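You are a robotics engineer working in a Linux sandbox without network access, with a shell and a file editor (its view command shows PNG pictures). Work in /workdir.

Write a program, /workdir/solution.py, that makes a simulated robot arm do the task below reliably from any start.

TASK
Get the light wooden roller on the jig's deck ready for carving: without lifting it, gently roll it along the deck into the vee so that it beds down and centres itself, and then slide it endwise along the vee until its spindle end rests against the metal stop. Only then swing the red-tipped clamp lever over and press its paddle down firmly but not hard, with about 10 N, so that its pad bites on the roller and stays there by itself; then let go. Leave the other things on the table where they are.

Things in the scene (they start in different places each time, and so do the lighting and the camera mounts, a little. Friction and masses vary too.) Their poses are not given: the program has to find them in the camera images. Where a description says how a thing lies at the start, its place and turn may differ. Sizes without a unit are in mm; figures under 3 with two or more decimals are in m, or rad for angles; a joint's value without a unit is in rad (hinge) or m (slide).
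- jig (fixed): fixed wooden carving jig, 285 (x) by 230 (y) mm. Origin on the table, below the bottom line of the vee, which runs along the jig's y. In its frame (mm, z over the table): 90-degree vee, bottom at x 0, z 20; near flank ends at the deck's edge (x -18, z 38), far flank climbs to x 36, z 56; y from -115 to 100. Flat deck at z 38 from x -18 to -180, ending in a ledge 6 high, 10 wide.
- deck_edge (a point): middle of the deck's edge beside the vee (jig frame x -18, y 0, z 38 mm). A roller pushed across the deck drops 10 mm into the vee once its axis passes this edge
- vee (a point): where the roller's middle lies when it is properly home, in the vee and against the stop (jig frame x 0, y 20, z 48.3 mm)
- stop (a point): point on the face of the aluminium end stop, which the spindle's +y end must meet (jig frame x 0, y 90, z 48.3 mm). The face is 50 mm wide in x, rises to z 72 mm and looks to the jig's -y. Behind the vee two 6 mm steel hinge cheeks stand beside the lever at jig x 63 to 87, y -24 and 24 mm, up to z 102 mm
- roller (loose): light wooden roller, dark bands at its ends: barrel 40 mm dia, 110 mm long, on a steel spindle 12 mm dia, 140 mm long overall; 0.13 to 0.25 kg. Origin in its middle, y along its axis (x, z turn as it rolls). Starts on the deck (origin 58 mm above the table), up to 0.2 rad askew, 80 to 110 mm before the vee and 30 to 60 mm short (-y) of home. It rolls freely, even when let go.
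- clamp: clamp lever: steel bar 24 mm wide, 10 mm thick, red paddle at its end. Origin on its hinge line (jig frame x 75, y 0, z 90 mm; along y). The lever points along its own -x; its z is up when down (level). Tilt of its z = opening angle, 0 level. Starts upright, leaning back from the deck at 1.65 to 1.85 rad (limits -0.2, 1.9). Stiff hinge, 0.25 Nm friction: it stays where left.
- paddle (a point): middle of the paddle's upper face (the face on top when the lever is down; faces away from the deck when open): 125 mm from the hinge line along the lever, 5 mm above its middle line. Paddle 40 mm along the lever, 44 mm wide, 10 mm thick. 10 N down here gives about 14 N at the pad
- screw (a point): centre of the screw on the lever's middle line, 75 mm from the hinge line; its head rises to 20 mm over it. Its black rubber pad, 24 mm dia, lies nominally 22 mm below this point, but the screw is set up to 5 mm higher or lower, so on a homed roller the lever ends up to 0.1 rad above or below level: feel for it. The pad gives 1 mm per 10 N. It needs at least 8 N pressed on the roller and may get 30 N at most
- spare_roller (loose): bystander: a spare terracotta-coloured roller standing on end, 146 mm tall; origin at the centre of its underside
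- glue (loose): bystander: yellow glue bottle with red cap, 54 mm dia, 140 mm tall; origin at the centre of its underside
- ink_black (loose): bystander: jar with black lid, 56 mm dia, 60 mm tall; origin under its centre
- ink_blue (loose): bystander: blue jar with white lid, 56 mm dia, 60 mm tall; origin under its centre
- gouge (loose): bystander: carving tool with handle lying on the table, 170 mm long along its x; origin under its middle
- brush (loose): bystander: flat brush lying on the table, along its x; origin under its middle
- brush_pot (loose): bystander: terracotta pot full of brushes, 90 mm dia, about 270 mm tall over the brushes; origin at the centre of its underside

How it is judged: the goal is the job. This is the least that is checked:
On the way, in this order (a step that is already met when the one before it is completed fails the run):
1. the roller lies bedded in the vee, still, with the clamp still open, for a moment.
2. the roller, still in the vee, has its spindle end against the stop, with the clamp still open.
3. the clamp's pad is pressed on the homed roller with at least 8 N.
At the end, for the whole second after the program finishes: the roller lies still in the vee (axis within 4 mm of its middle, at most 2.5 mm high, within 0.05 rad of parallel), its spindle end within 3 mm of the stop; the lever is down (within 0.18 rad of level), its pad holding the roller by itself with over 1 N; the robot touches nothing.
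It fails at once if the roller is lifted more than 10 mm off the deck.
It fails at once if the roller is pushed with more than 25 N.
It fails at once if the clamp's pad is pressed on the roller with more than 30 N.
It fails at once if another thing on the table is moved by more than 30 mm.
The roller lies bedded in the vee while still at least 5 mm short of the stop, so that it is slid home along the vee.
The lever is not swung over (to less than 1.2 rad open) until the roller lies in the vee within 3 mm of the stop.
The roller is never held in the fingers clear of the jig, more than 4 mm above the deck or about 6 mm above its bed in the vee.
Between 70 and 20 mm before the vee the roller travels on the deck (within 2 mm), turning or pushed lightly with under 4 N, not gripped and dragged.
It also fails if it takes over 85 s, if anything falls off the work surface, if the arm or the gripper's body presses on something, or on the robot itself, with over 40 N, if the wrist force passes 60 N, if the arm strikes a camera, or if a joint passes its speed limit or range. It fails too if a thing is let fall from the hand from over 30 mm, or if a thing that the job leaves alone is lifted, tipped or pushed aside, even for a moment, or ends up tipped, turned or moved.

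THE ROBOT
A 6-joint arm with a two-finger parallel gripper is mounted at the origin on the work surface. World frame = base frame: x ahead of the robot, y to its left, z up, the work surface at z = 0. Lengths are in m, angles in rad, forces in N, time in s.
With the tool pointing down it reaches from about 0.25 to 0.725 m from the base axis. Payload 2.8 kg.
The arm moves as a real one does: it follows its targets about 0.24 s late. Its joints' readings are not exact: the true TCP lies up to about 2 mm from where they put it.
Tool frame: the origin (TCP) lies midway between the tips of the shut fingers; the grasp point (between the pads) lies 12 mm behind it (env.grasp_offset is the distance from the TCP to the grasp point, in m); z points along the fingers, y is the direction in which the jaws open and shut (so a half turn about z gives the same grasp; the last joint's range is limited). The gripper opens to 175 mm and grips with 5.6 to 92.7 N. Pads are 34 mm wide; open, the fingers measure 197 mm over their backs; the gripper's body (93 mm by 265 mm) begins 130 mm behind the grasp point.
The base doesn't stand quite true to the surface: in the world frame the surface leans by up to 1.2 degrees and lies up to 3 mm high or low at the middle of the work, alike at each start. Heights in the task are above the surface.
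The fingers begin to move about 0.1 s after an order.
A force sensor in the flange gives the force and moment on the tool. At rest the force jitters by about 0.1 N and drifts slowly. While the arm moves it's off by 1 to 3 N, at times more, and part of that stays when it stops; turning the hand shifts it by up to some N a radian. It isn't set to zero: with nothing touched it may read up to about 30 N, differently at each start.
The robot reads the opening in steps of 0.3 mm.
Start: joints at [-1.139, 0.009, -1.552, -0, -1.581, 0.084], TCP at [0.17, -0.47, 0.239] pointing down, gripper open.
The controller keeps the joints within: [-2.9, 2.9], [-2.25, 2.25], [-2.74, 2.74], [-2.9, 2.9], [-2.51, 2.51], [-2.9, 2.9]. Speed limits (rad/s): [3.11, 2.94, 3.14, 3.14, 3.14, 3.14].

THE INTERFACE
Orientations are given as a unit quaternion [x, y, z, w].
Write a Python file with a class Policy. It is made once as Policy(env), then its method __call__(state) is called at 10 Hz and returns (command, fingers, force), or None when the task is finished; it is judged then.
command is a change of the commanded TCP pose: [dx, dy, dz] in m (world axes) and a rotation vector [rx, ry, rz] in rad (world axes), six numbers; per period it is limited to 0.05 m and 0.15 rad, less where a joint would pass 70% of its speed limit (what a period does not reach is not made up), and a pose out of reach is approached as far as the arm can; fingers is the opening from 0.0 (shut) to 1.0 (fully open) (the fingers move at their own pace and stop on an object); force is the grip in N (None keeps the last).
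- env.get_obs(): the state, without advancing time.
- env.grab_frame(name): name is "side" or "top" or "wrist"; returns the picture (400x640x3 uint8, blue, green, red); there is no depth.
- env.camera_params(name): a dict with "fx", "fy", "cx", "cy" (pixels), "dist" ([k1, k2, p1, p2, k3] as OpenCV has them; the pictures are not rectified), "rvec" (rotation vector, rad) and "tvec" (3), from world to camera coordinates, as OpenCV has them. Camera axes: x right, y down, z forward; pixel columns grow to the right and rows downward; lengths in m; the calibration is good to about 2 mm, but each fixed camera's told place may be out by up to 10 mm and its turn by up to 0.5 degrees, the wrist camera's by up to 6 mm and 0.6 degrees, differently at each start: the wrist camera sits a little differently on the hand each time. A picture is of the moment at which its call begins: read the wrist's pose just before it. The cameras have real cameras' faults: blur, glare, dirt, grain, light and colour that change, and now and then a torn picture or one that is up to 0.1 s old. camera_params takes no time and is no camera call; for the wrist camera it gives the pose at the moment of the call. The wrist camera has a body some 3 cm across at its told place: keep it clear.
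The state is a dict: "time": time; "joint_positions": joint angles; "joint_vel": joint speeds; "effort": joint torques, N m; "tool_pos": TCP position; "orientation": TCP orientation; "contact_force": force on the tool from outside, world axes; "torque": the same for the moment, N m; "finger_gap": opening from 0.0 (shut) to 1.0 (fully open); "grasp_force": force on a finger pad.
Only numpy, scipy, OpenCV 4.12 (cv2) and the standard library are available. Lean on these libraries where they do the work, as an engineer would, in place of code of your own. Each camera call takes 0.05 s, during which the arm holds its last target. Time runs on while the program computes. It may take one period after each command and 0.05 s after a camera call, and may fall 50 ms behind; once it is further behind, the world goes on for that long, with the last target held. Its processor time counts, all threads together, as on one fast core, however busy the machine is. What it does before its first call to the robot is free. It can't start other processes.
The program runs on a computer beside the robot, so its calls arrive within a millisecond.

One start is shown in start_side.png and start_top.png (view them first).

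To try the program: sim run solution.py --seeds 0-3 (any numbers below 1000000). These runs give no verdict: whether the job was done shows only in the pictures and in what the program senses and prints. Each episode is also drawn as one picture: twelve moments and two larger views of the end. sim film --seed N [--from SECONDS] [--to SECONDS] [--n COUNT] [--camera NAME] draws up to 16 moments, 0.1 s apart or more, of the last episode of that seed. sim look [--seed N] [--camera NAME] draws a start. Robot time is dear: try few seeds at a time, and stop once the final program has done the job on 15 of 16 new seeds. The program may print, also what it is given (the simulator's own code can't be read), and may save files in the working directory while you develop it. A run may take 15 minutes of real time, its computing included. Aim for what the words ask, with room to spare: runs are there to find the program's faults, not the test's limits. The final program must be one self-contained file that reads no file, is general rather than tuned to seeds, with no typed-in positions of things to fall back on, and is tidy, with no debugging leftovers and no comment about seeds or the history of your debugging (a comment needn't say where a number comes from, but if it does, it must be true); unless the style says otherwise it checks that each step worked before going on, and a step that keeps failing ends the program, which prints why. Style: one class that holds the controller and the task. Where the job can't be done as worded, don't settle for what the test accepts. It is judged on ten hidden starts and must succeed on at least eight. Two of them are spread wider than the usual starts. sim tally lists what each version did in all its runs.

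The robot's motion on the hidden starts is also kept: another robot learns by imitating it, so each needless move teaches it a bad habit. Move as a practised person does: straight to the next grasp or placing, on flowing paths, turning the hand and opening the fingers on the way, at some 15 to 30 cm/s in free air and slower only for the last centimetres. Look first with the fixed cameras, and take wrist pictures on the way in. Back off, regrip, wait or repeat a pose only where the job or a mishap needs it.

View /workdir/start_side.png

View /workdir/start_top.png

```bash
cd /workdir; ls -la; sim --help; sim run --help; sim look --help; sim film --help; nproc; python3 -V
```

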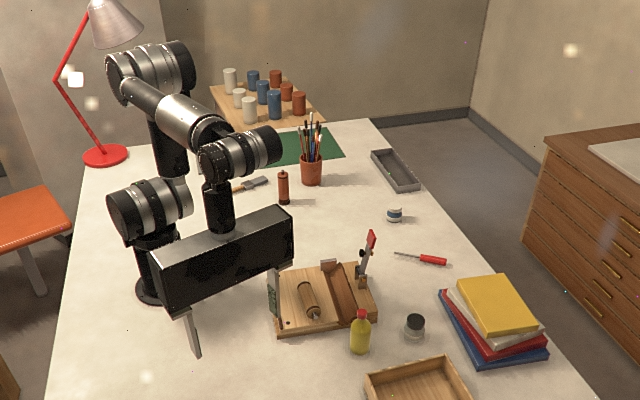

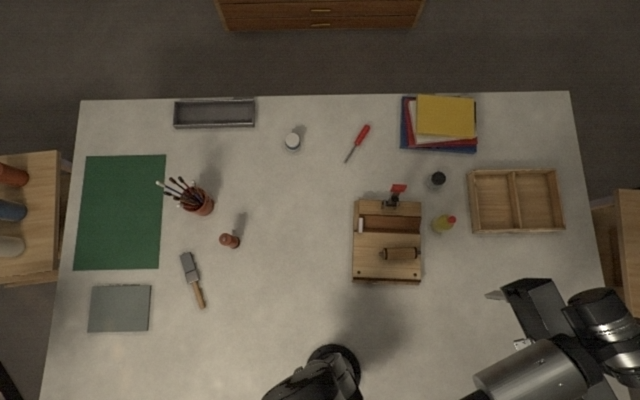

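```text
total 668
drwxr-xr-x  3 agent agent   4096 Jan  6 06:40 .
drwxr-xr-x 23 root  root    4096 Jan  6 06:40 ..
drwxr-xr-x  2 agent agent   4096 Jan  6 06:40 pics
-rw-r--r--  1 agent agent 386586 Jan  1  1970 start_side.png
-rw-r--r--  1 agent agent 279002 Jan  1  1970 start_top.png
usage: sim [-h] {run,look,film,tally} ...

positional arguments:
  {run,look,film,tally}

options:
  -h, --help            show this help message and exit
usage: sim run [-h] [--seeds SEEDS] [--film] program

positional arguments:
  program

options:
  -h, --help     show this help message and exit
  --seeds SEEDS
  --film
usage: sim look [-h] [--seed SEED] [--camera CAMERA]

options:
  -h, --help       show this help message and exit
  --seed SEED
  --camera CAMERA
usage: sim film [-h] [--seed SEED] [--from START] [--to STOP] [--n N]
                [--camera CAMERA]

options:
  -h, --help       show this help message and exit
  --seed SEED
  --from START
  --to STOP
  --n N
  --camera CAMERA
4
Python 3.13.15
```

```bash
cd /workdir; mkdir -p d; cat > probe.py <<'E'
import numpy as np, cv2, pickle, time, os
class Policy:
    def __init__(s, env):
        s.env=env
    def __call__(s, st):
        e=s.env
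        out={'st':st}
        for n in ('top','side','wrist'):
            out[n]=(e.camera_params(n), e.grab_frame(n))
            print(n,out[n][0])
        print(st, e.grasp_offset, [a for a in dir(e) if a[0]!='_'])
        k=len(os.listdir('/workdir/d'))
        pickle.dump(out,open(f'/workdir/d/s{k}.pkl','wb'))
        return None
E
sim run probe.py --seeds 0-1; ls d pics; sim tally
```

```text
seed 0: ran (1.45 s)
  peaks (forces smoothed over 0.04 s; joint_speed as a share of its limit): {'wrist_N': 0.02, 'joint_speed': 0.0}
  printed:
    top {'fx': 354.7666666666667, 'fy': 354.7666666666667, 'cx': 319.5, 'cy': 199.5, 'dist': array([-0.05,  0.06,  0.  ,  0.  ,  0.  ]), 'rvec': array([ 2.07476699, -2.13535535,  0.21791542]), 'tvec': array([0.02474311, 0.57569692, 1.16693484])}
    side {'fx': 504.2222222222223, 'fy': 504.2222222222223, 'cx': 333.5, 'cy': 211.38888888888889, 'dist': array([-0.0024,  0.    ,  0.    ,  0.    ,  0.    ]), 'rvec': array([ 2.15475704, -0.342985  ,  0.17692886]), 'tvec': array([-0.52331129,  0.22209664,  1.50030617])}
    wrist {'fx': 363.0416666666667, 'fy': 362.58333333333337, 'cx': 321.5083333333333, 'cy': 200.83333333333331, 'dist': array([-5.357e-02,  5.939e-02, -7.800e-04, -1.000e-05, -2.017e-02]), 'rvec': array([-0.53580105,  3.04562866,  0.30092781]), 'tvec': array([-0.0125526 ,  0.46358827,  0.58137332])}
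    {'time': 0.0, 'joint_positions': array([-1.13940030e+00,  8.91655072e-03, -1.55300019e+00,  1.12649045e-04,
           -1.58090586e+00,  8.35970545e-02]), 'joint_vel': array([ 0.00067539, -0.00057357, -0.00206852, -0.00068782, -0.0010509 ,
           -0.00031705]), 'effort': array([-4.42035112e-02, -3.32837867e+01,  2.56970990e+01, -1.55193913e+00,
            3.91751547e-02,  3.84087081e-03]), 'tool_pos': array([ 0.17030048, -0.4697291 ,  0.23790857]), 'orientation': array([ 8.18788704e-01, -5.74094659e-01, -5.02884920e-04, -3.58430659e-04]), 'contact_force': array([  7.17088662,  13.85680431, -23.21488994]), 'torque': array([ 0.45868387, -0.02331218,  0.1284756 ]), 'grasp_force': 0.0, 'finger_gap': 0.9996627415113754} 0.0115 ['Unreachable', 'camera_params', 'get_obs', 'grab_frame', 'grasp_offset']
seed 1: ran (1.45 s)
  peaks (forces smoothed over 0.04 s; joint_speed as a share of its limit): {'wrist_N': 0.02, 'joint_speed': 0.0}
  printed:
    top {'fx': 354.7666666666667, 'fy': 354.7666666666667, 'cx': 319.5, 'cy': 199.5, 'dist': array([-0.05,  0.06,  0.  ,  0.  ,  0.  ]), 'rvec': array([ 2.05325001, -2.14013991,  0.21680137]), 'tvec': array([0.05212083, 0.56617857, 1.18449571])}
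    side {'fx': 504.2222222222223, 'fy': 504.2222222222223, 'cx': 333.5, 'cy': 211.38888888888889, 'dist': array([-0.0024,  0.    ,  0.    ,  0.    ,  0.    ]), 'rvec': array([ 2.15857509, -0.38495902,  0.15778201]), 'tvec': array([-0.51410441,  0.24281733,  1.49957927])}
    wrist {'fx': 363.0416666666667, 'fy': 362.58333333333337, 'cx': 321.5083333333333, 'cy': 200.83333333333331, 'dist': array([-5.357e-02,  5.939e-02, -7.800e-04, -1.000e-05, -2.017e-02]), 'rvec': array([-0.53580105,  3.04562866,  0.30092781]), 'tvec': array([-0.01254745,  0.46358872,  0.58137371])}
    {'time': 0.0, 'joint_positions': array([-1.13939893e+00,  8.91780735e-03, -1.55300211e+00,  1.11284174e-04,
           -1.58090547e+00,  8.36006814e-02]), 'joint_vel': array([-5.45728940e-04,  2.87238122e-04, -1.80807683e-03, -2.63842058e-05,
            2.34709560e-03,  1.22372052e-03]), 'effort': array([-4.21285919e-02, -3.32963338e+01,  2.57018346e+01, -1.55051817e+00,
            4.97484815e-02,  8.92385556e-03]), 'tool_pos': array([ 0.17030034, -0.46972849,  0.23790707]), 'orientation': array([ 8.18788052e-01, -5.74095587e-01, -5.04430992e-04, -3.58540452e-04]), 'contact_force': array([  2.08405148, -13.15707808,  -5.98484284]), 'torque': array([ 0.03922945, -0.00055211,  0.02487685]), 'grasp_force': 0.0, 'finger_gap': 0.9996627415113754} 0.0115 ['Unreachable', 'camera_params', 'get_obs', 'grab_frame', 'grasp_offset']
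2 run
d:
s0.pkl
s1.pkl

pics:
version 1, probe.py: 2 runs, on seeds 0-1; peak wrist force 0 N, highest fall 0 mm, largest shift of a thing to be left alone 0 mm
The program as it stands hasn't run.
```

```bash
cd /workdir; for s in 2 3 4 5 6 7; do sim look --seed $s --camera top; done; sim look --seed 2; ls pics; cat > a.py <<'E'
import pickle,cv2,numpy as np
from scipy.spatial.transform import Rotation as R
np.set_printoptions(precision=4,suppress=True)
for k in (0,1):
    o=pickle.load(open(f'd/s{k}.pkl','rb'))
    for n in ('top','side','wrist'):
        p=o[n][0]; Rc=R.from_rotvec(p['rvec']).as_matrix(); C=-Rc.T@p['tvec']; print(n,C,Rc[2])
    Rt=R.from_quat(o['st']['orientation']).as_matrix()
    print(Rt, Rt.T@(C-o['st']['tool_pos']), '\n',Rt.T@Rc.T)
    cv2.imwrite(f'v{k}.png',np.vstack([np.hstack([o['top'][1],o['side'][1]]),np.hstack([o['wrist'][1],o['wrist'][1]*0])]))
E
python3 a.py
```

View /workdir/v1.png

```text
picture: /workdir/pics/look_1.png
picture: /workdir/pics/look_2.png
picture: /workdir/pics/look_3.png
picture: /workdir/pics/look_4.png
picture: /workdir/pics/look_5.png
picture: /workdir/pics/look_6.png
picture: /workdir/pics/look_7.png
look_1.png
look_2.png
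look_3.png
look_4.png
look_5.png
look_6.png
look_7.png
top [0.3154 0.0028 1.2626] [ 0.2122  0.0044 -0.9772]
side [ 0.157  -1.2153  1.0357] [ 0.2534  0.7821 -0.5693]
wrist [ 0.1825 -0.5385  0.4794] [-0.0673  0.1839 -0.9806]
[[ 0.3408 -0.9401 -0.0004]
 [-0.9401 -0.3408  0.0012]
 [-0.0012 -0.     -1.    ]] [ 0.0685  0.012  -0.2415] 
 [[ 0.0005 -0.9809 -0.1946]
 [ 1.      0.0004  0.0006]
 [-0.0005 -0.1946  0.9809]]
top [0.293  0.0147 1.2807] [ 0.2202  0.0112 -0.9754]
side [ 0.1567 -1.2015  1.0507] [ 0.2536  0.7749 -0.579 ]
wrist [ 0.1825 -0.5385  0.4794] [-0.0673  0.1839 -0.9806]
[[ 0.3408 -0.9401 -0.0004]
 [-0.9401 -0.3408  0.0012]
 [-0.0012 -0.     -1.    ]] [ 0.0685  0.012  -0.2415] 
 [[ 0.0005 -0.9809 -0.1946]
 [ 1.      0.0004  0.0006]
 [-0.0005 -0.1946  0.9809]]
```

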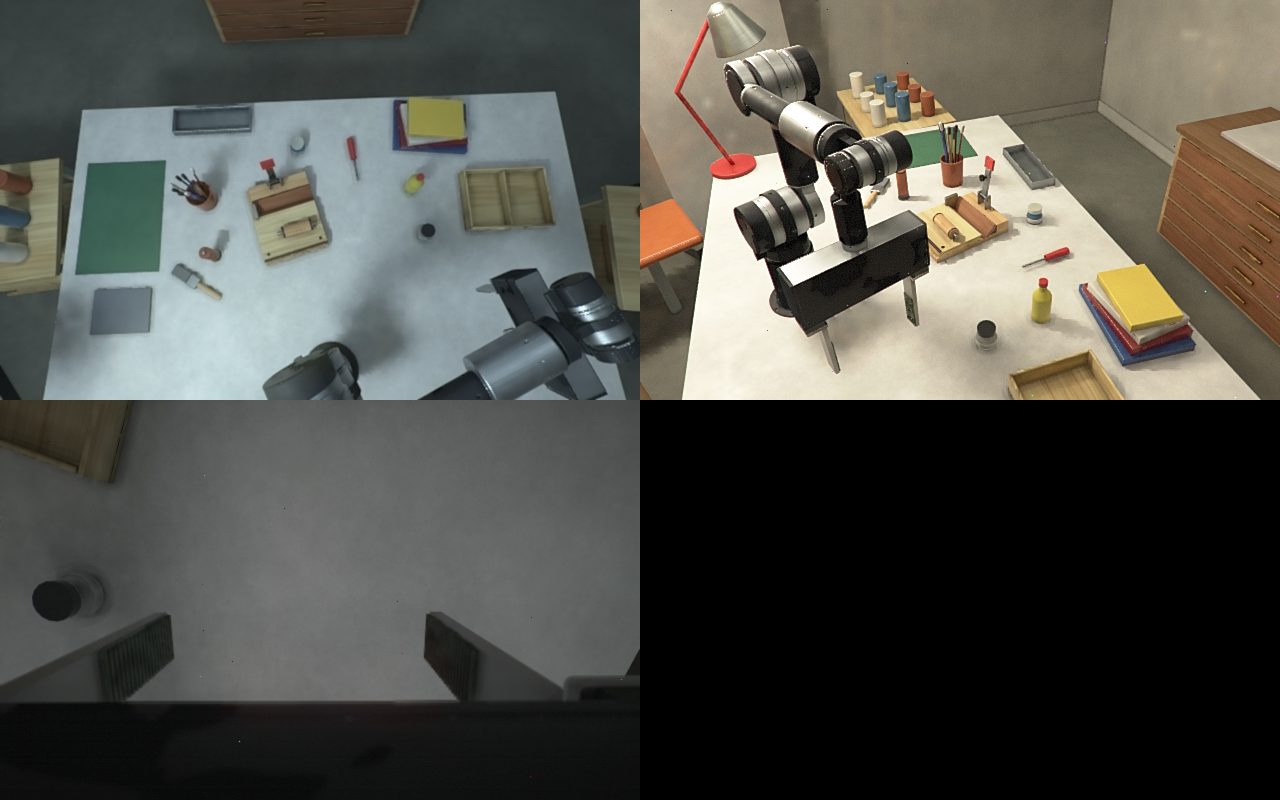

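```bash
cd /workdir; python3 -c "
import cv2,numpy as np
im=[cv2.imread(f'pics/look_{i}.png') for i in range(1,8)];print([i.shape for i in im])
cv2.imwrite('v.png',np.vstack([np.hstack(im[i:i+2]) for i in (0,2,4)]))
import pickle
c=[]
for k,(x,y) in enumerate([(388,235),(288,210)]):
    o=pickle.load(open(f'd/s{k}.pkl','rb'));c.append(cv2.resize(o['top'][1][y-65:y+65,x-65:x+65],None,fx=5,fy=5,interpolation=cv2.INTER_CUBIC))
e=[]
for k,(x,y) in enumerate([(322,285),(322,210)]):
    o=pickle.load(open(f'd/s{k}.pkl','rb'));e.append(cv2.resize(o['side'][1][y-65:y+65,x-65:x+65],None,fx=5,fy=5,interpolation=cv2.INTER_CUBIC))
cv2.imwrite('v0.png',np.vstack([np.hstack(c),np.hstack(e)]))
"
```

View /workdir/v.png

View /workdir/v0.png

```text
[(400, 640, 3), (400, 640, 3), (400, 640, 3), (400, 640, 3), (400, 640, 3), (400, 640, 3), (400, 640, 3)]
```

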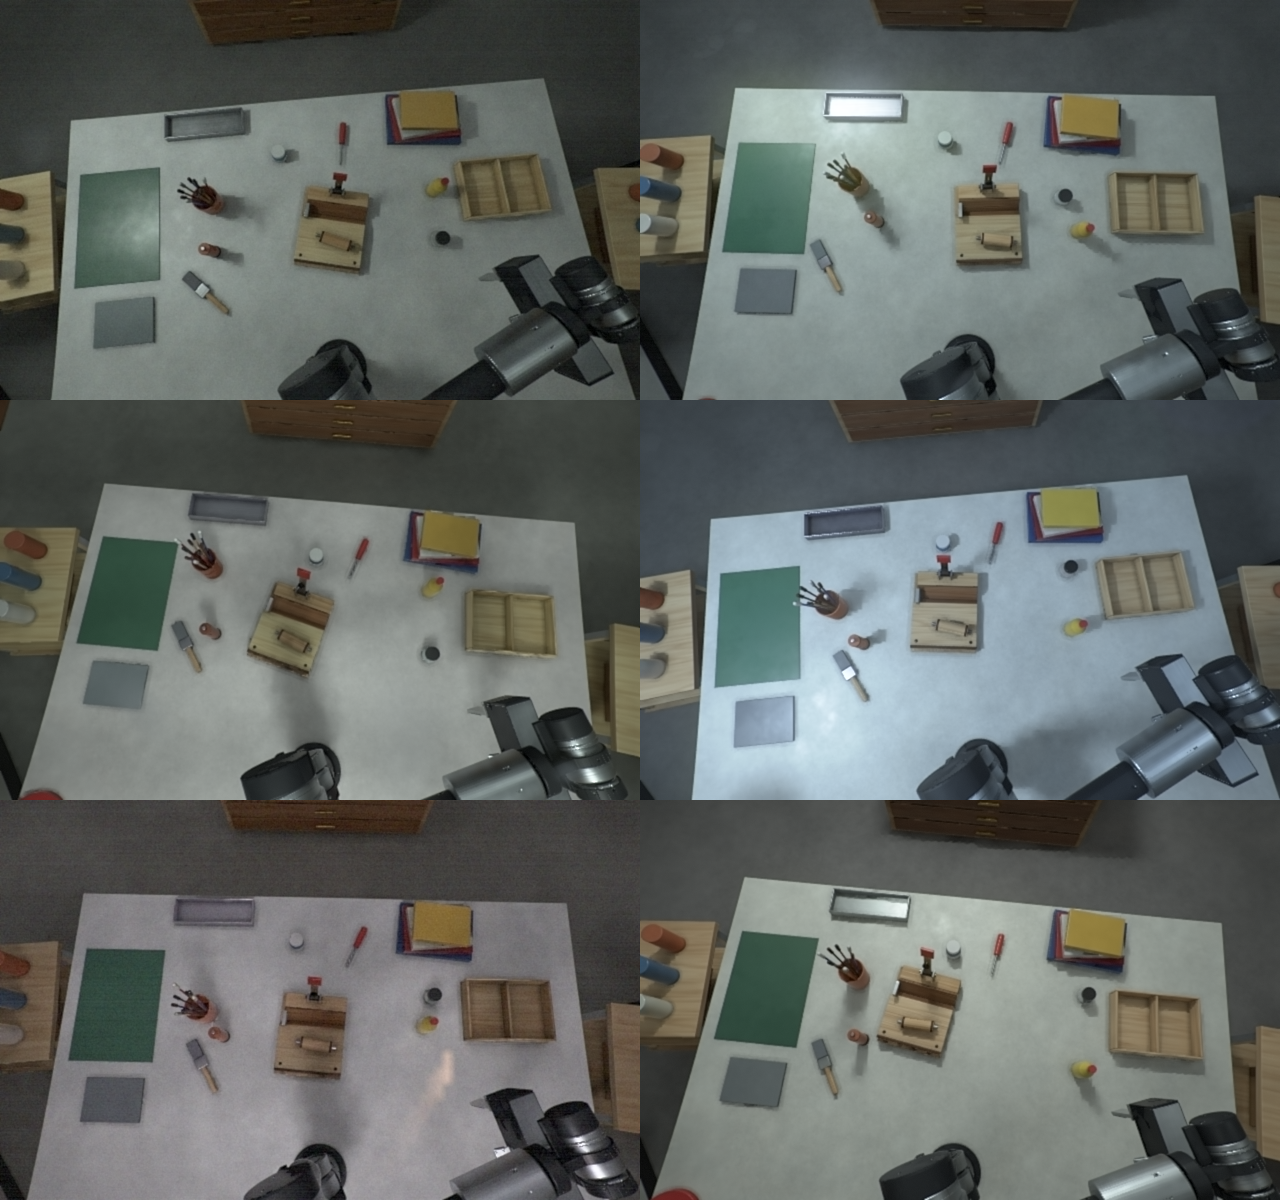

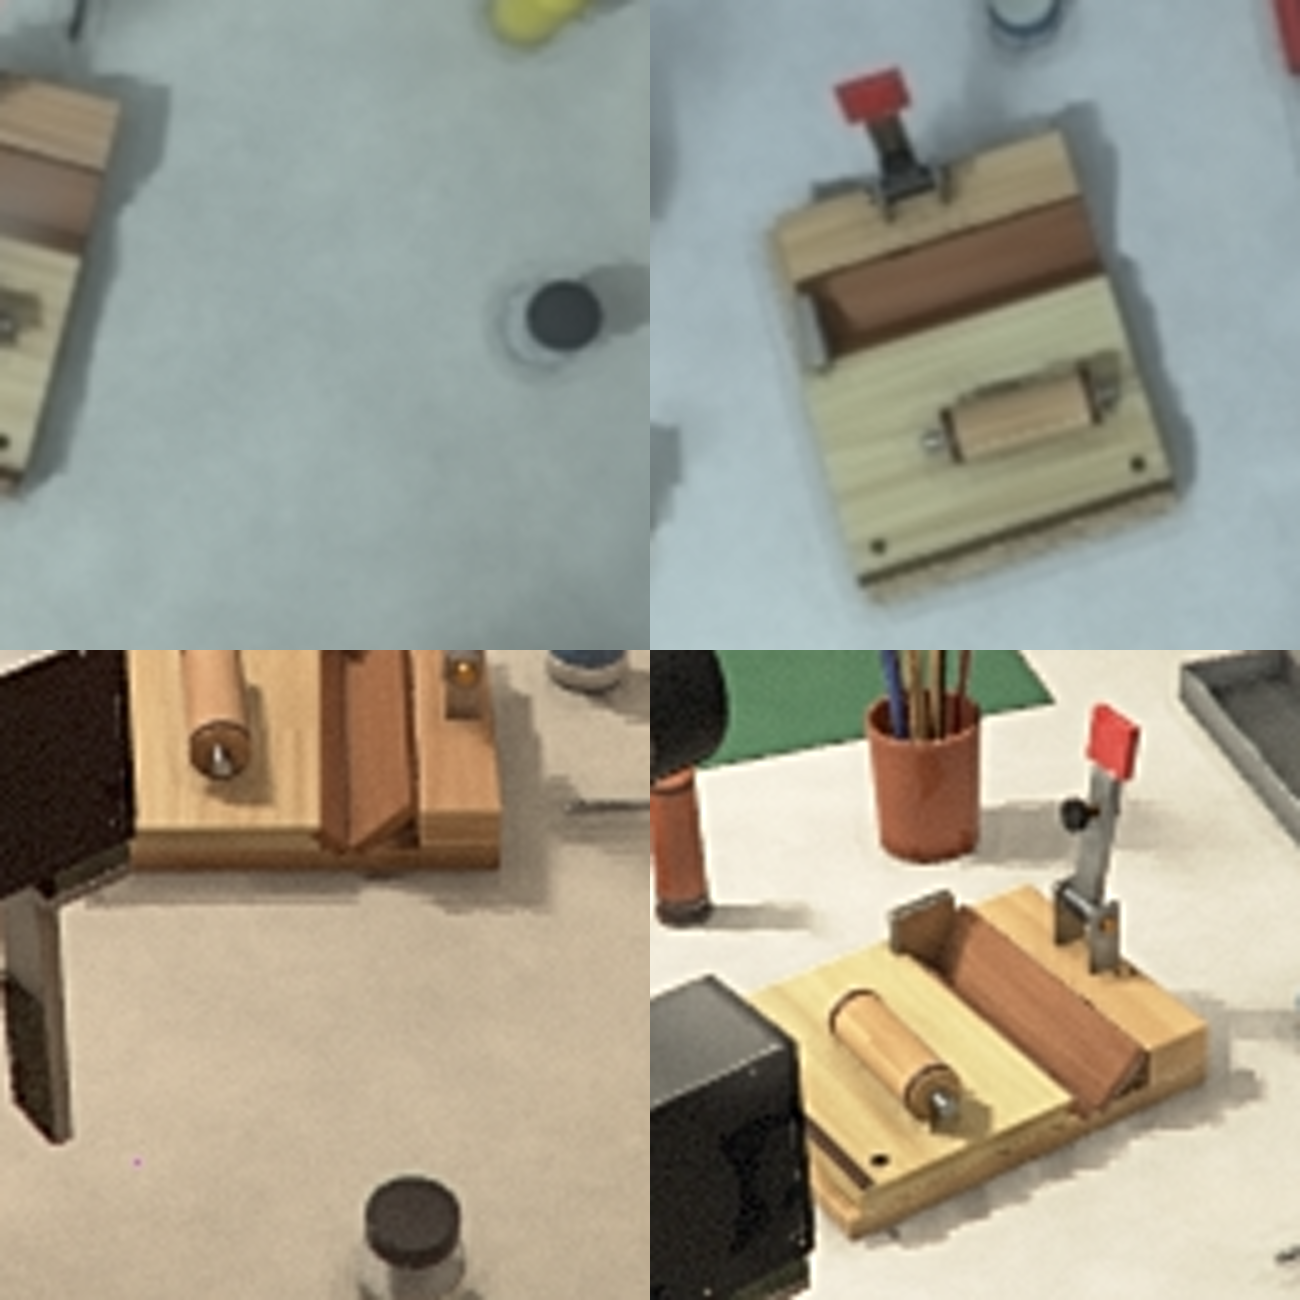

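```bash
cd /workdir; cat > coarse.py <<'E'
import numpy as np, cv2
from scipy.spatial.transform import Rotation as R
def project(p, pts):
    K=np.array([[p['fx'],0,p['cx']],[0,p['fy'],p['cy']],[0,0,1]])
    c=pts@R.from_rotvec(p['rvec']).as_matrix().T+p['tvec']
    x,y=c[...,0]/c[...,2],c[...,1]/c[...,2]; r=x*x+y*y; k=p['dist']
    f=1+r*(k[0]+r*(k[1]+r*k[4]))
    return np.stack([p['fx']*(x*f+2*k[2]*x*y+k[3]*(r+2*x*x))+p['cx'],p['fy']*(y*f+k[2]*(r+2*y*y)+2*k[3]*x*y)+p['cy']],-1)
def coarse(img,p):
    s=0.005
    X,Y=np.meshgrid(np.arange(0.05,0.95,s),np.arange(-0.6,0.6,s),indexing='ij')
    uv=project(p,np.stack([X,Y,0*X+0.04],-1)).astype(np.float32)
    o=np.log(cv2.remap(cv2.GaussianBlur(img,(0,0),0.7),uv,None,cv2.INTER_LINEAR).astype(np.float32)+8)
    o-=np.median(o.reshape(-1,3),0)
    wood=np.clip((o[...,2]-o[...,0])/0.3,0,1)
    red=np.clip((o[...,2]-o[...,1])/0.4,0,1)
    dark=np.clip(-o[...,1],0,1)
    feat=np.dstack([wood,red*wood,dark*wood])
    g=np.arange(-44,45)*s; U,V=np.meshgrid(g,g,indexing='ij')
    best=(-1,)
    for a in np.arange(-0.8,0.81,0.05):
        x=np.cos(a)*U+np.sin(a)*V-0.0475; y=-np.sin(a)*U+np.cos(a)*V
        body=(abs(x+0.0475)<0.1425)&(abs(y)<0.115); vee=(x>-0.018)&(x<0.036)&(y>-0.115)&(y<0.095)
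        T=np.dstack([body,0.25*body+0.6*vee,0.3*body+0.6*vee]).astype(np.float32)
        m=cv2.matchTemplate(feat,T,cv2.TM_CCOEFF_NORMED)
        _,v,_,(j,i)=cv2.minMaxLoc(m)
        if v>best[0]: best=(v,X[i+44,j+44]+0.0475*np.cos(a),Y[i+44,j+44]+0.0475*np.sin(a),a)
    return best,feat
E
cat > a.py <<'E'
import pickle,time
from coarse import *
fs=[]
for k in (0,1):
    o=pickle.load(open(f'd/s{k}.pkl','rb'));t=time.time()
    b,f=coarse(o['top'][1],o['top'][0]);print(b,time.time()-t);fs.append(f)
for i in range(1,7):
    b,f=coarse(cv2.imread(f'pics/look_{i}.png'),o['top'][0]);print(b);fs.append(f)
cv2.imwrite('v.png',255*np.vstack([np.hstack(fs[:4]),np.hstack(fs[4:])]))
E
python3 a.py
cat coarse.py > probe.py; cat >> probe.py <<'E'
import pickle,os
class Policy:
    def __init__(s, env):
        s.env=env; s.g=s.run(); s.log=[]; s.fr=[]
    def __call__(s, st):
        s.st=st; s.log.append((st,getattr(s,'p',None)))
        return next(s.g,None)
    def snap(s,n):
        s.fr.append((n,s.env.get_obs(),s.env.camera_params(n),s.env.grab_frame(n))); return s.fr[-1]
    def go(s,p,Rt,T,f):
        p0,R0=s.p.copy(),s.R; rv=(Rt*R0.inv()).as_rotvec(); n=int(T*10)
        for i in range(1,n+1):
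            u=i/n; u=u*u*(3-2*u); pn=p0+(p-p0)*u; Rn=R.from_rotvec(rv*u)*R0
            c=np.r_[pn-s.p,(Rn*s.R.inv()).as_rotvec()]; s.p,s.R=pn,Rn
            yield c,f,None
        for i in range(7): yield np.zeros(6),f,None
    def run(s):
        s.p=s.st['tool_pos'].copy(); s.R=R.from_quat(s.st['orientation'])
        _,_,p,img=s.snap('top'); s.snap('side'); s.snap('wrist')
        (v,x,y,a),_=coarse(img,p); print(v,x,y,a)
        J=R.from_rotvec([0,0,a]); W=lambda *q: J.apply(q)+[x,y,0]
        D=J*R.from_rotvec([np.pi,0,0])
        yield from s.go(W(-0.14,-0.03,0.24),D,2.5,1); s.snap('wrist')
        yield from s.go(W(-0.15,-0.03,0.17),D,.8,.4); s.snap('wrist')
        yield from s.go(W(-0.16,-0.03,0.10),D,.8,.4); s.snap('wrist'); s.snap('side');s.snap('top')
        yield from s.go(W(-0.06,-0.03,0.11),D,1,0); s.snap('wrist'); s.snap('side')
        k=len(os.listdir('/workdir/d'))
        pickle.dump((s.log,s.fr),open(f'/workdir/d/f{k}.pkl','wb'))
E
```

View /workdir/v.png

```text
(0.8318736553192139, np.float64(0.550378483233466), np.float64(0.04096279018358699), np.float64(-0.2999999999999996)) 0.22923016548156738
(0.8922097682952881, np.float64(0.5660233400312554), np.float64(0.16175168806459056), np.float64(0.2500000000000009)) 0.26663875579833984
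(0.9060441851615906, np.float64(0.5165531624474587), np.float64(-0.01943679321276484), np.float64(-0.1999999999999995))
(0.8809536099433899, np.float64(0.5324999999999998), np.float64(-0.06999999999999948), np.float64(6.661338147750939e-16))
(0.8969172835350037, np.float64(0.5237503972151368), np.float64(0.11650262874033979), np.float64(-0.3999999999999997))
(0.9025010466575623, np.float64(0.5824406373687607), np.float64(0.07762598945964344), np.float64(-0.04999999999999938))
(0.9021492600440979, np.float64(0.4969666262019618), np.float64(0.05790168870750467), np.float64(-0.14999999999999947))
(0.8377387523651123, np.float64(0.5853784832334661), np.float64(0.1509627901835871), np.float64(-0.2999999999999996))
[ WARN:0@2.217] global loadsave.cpp:1063 imwrite_ Unsupported depth image for selected encoder is fallbacked to CV_8U.
```

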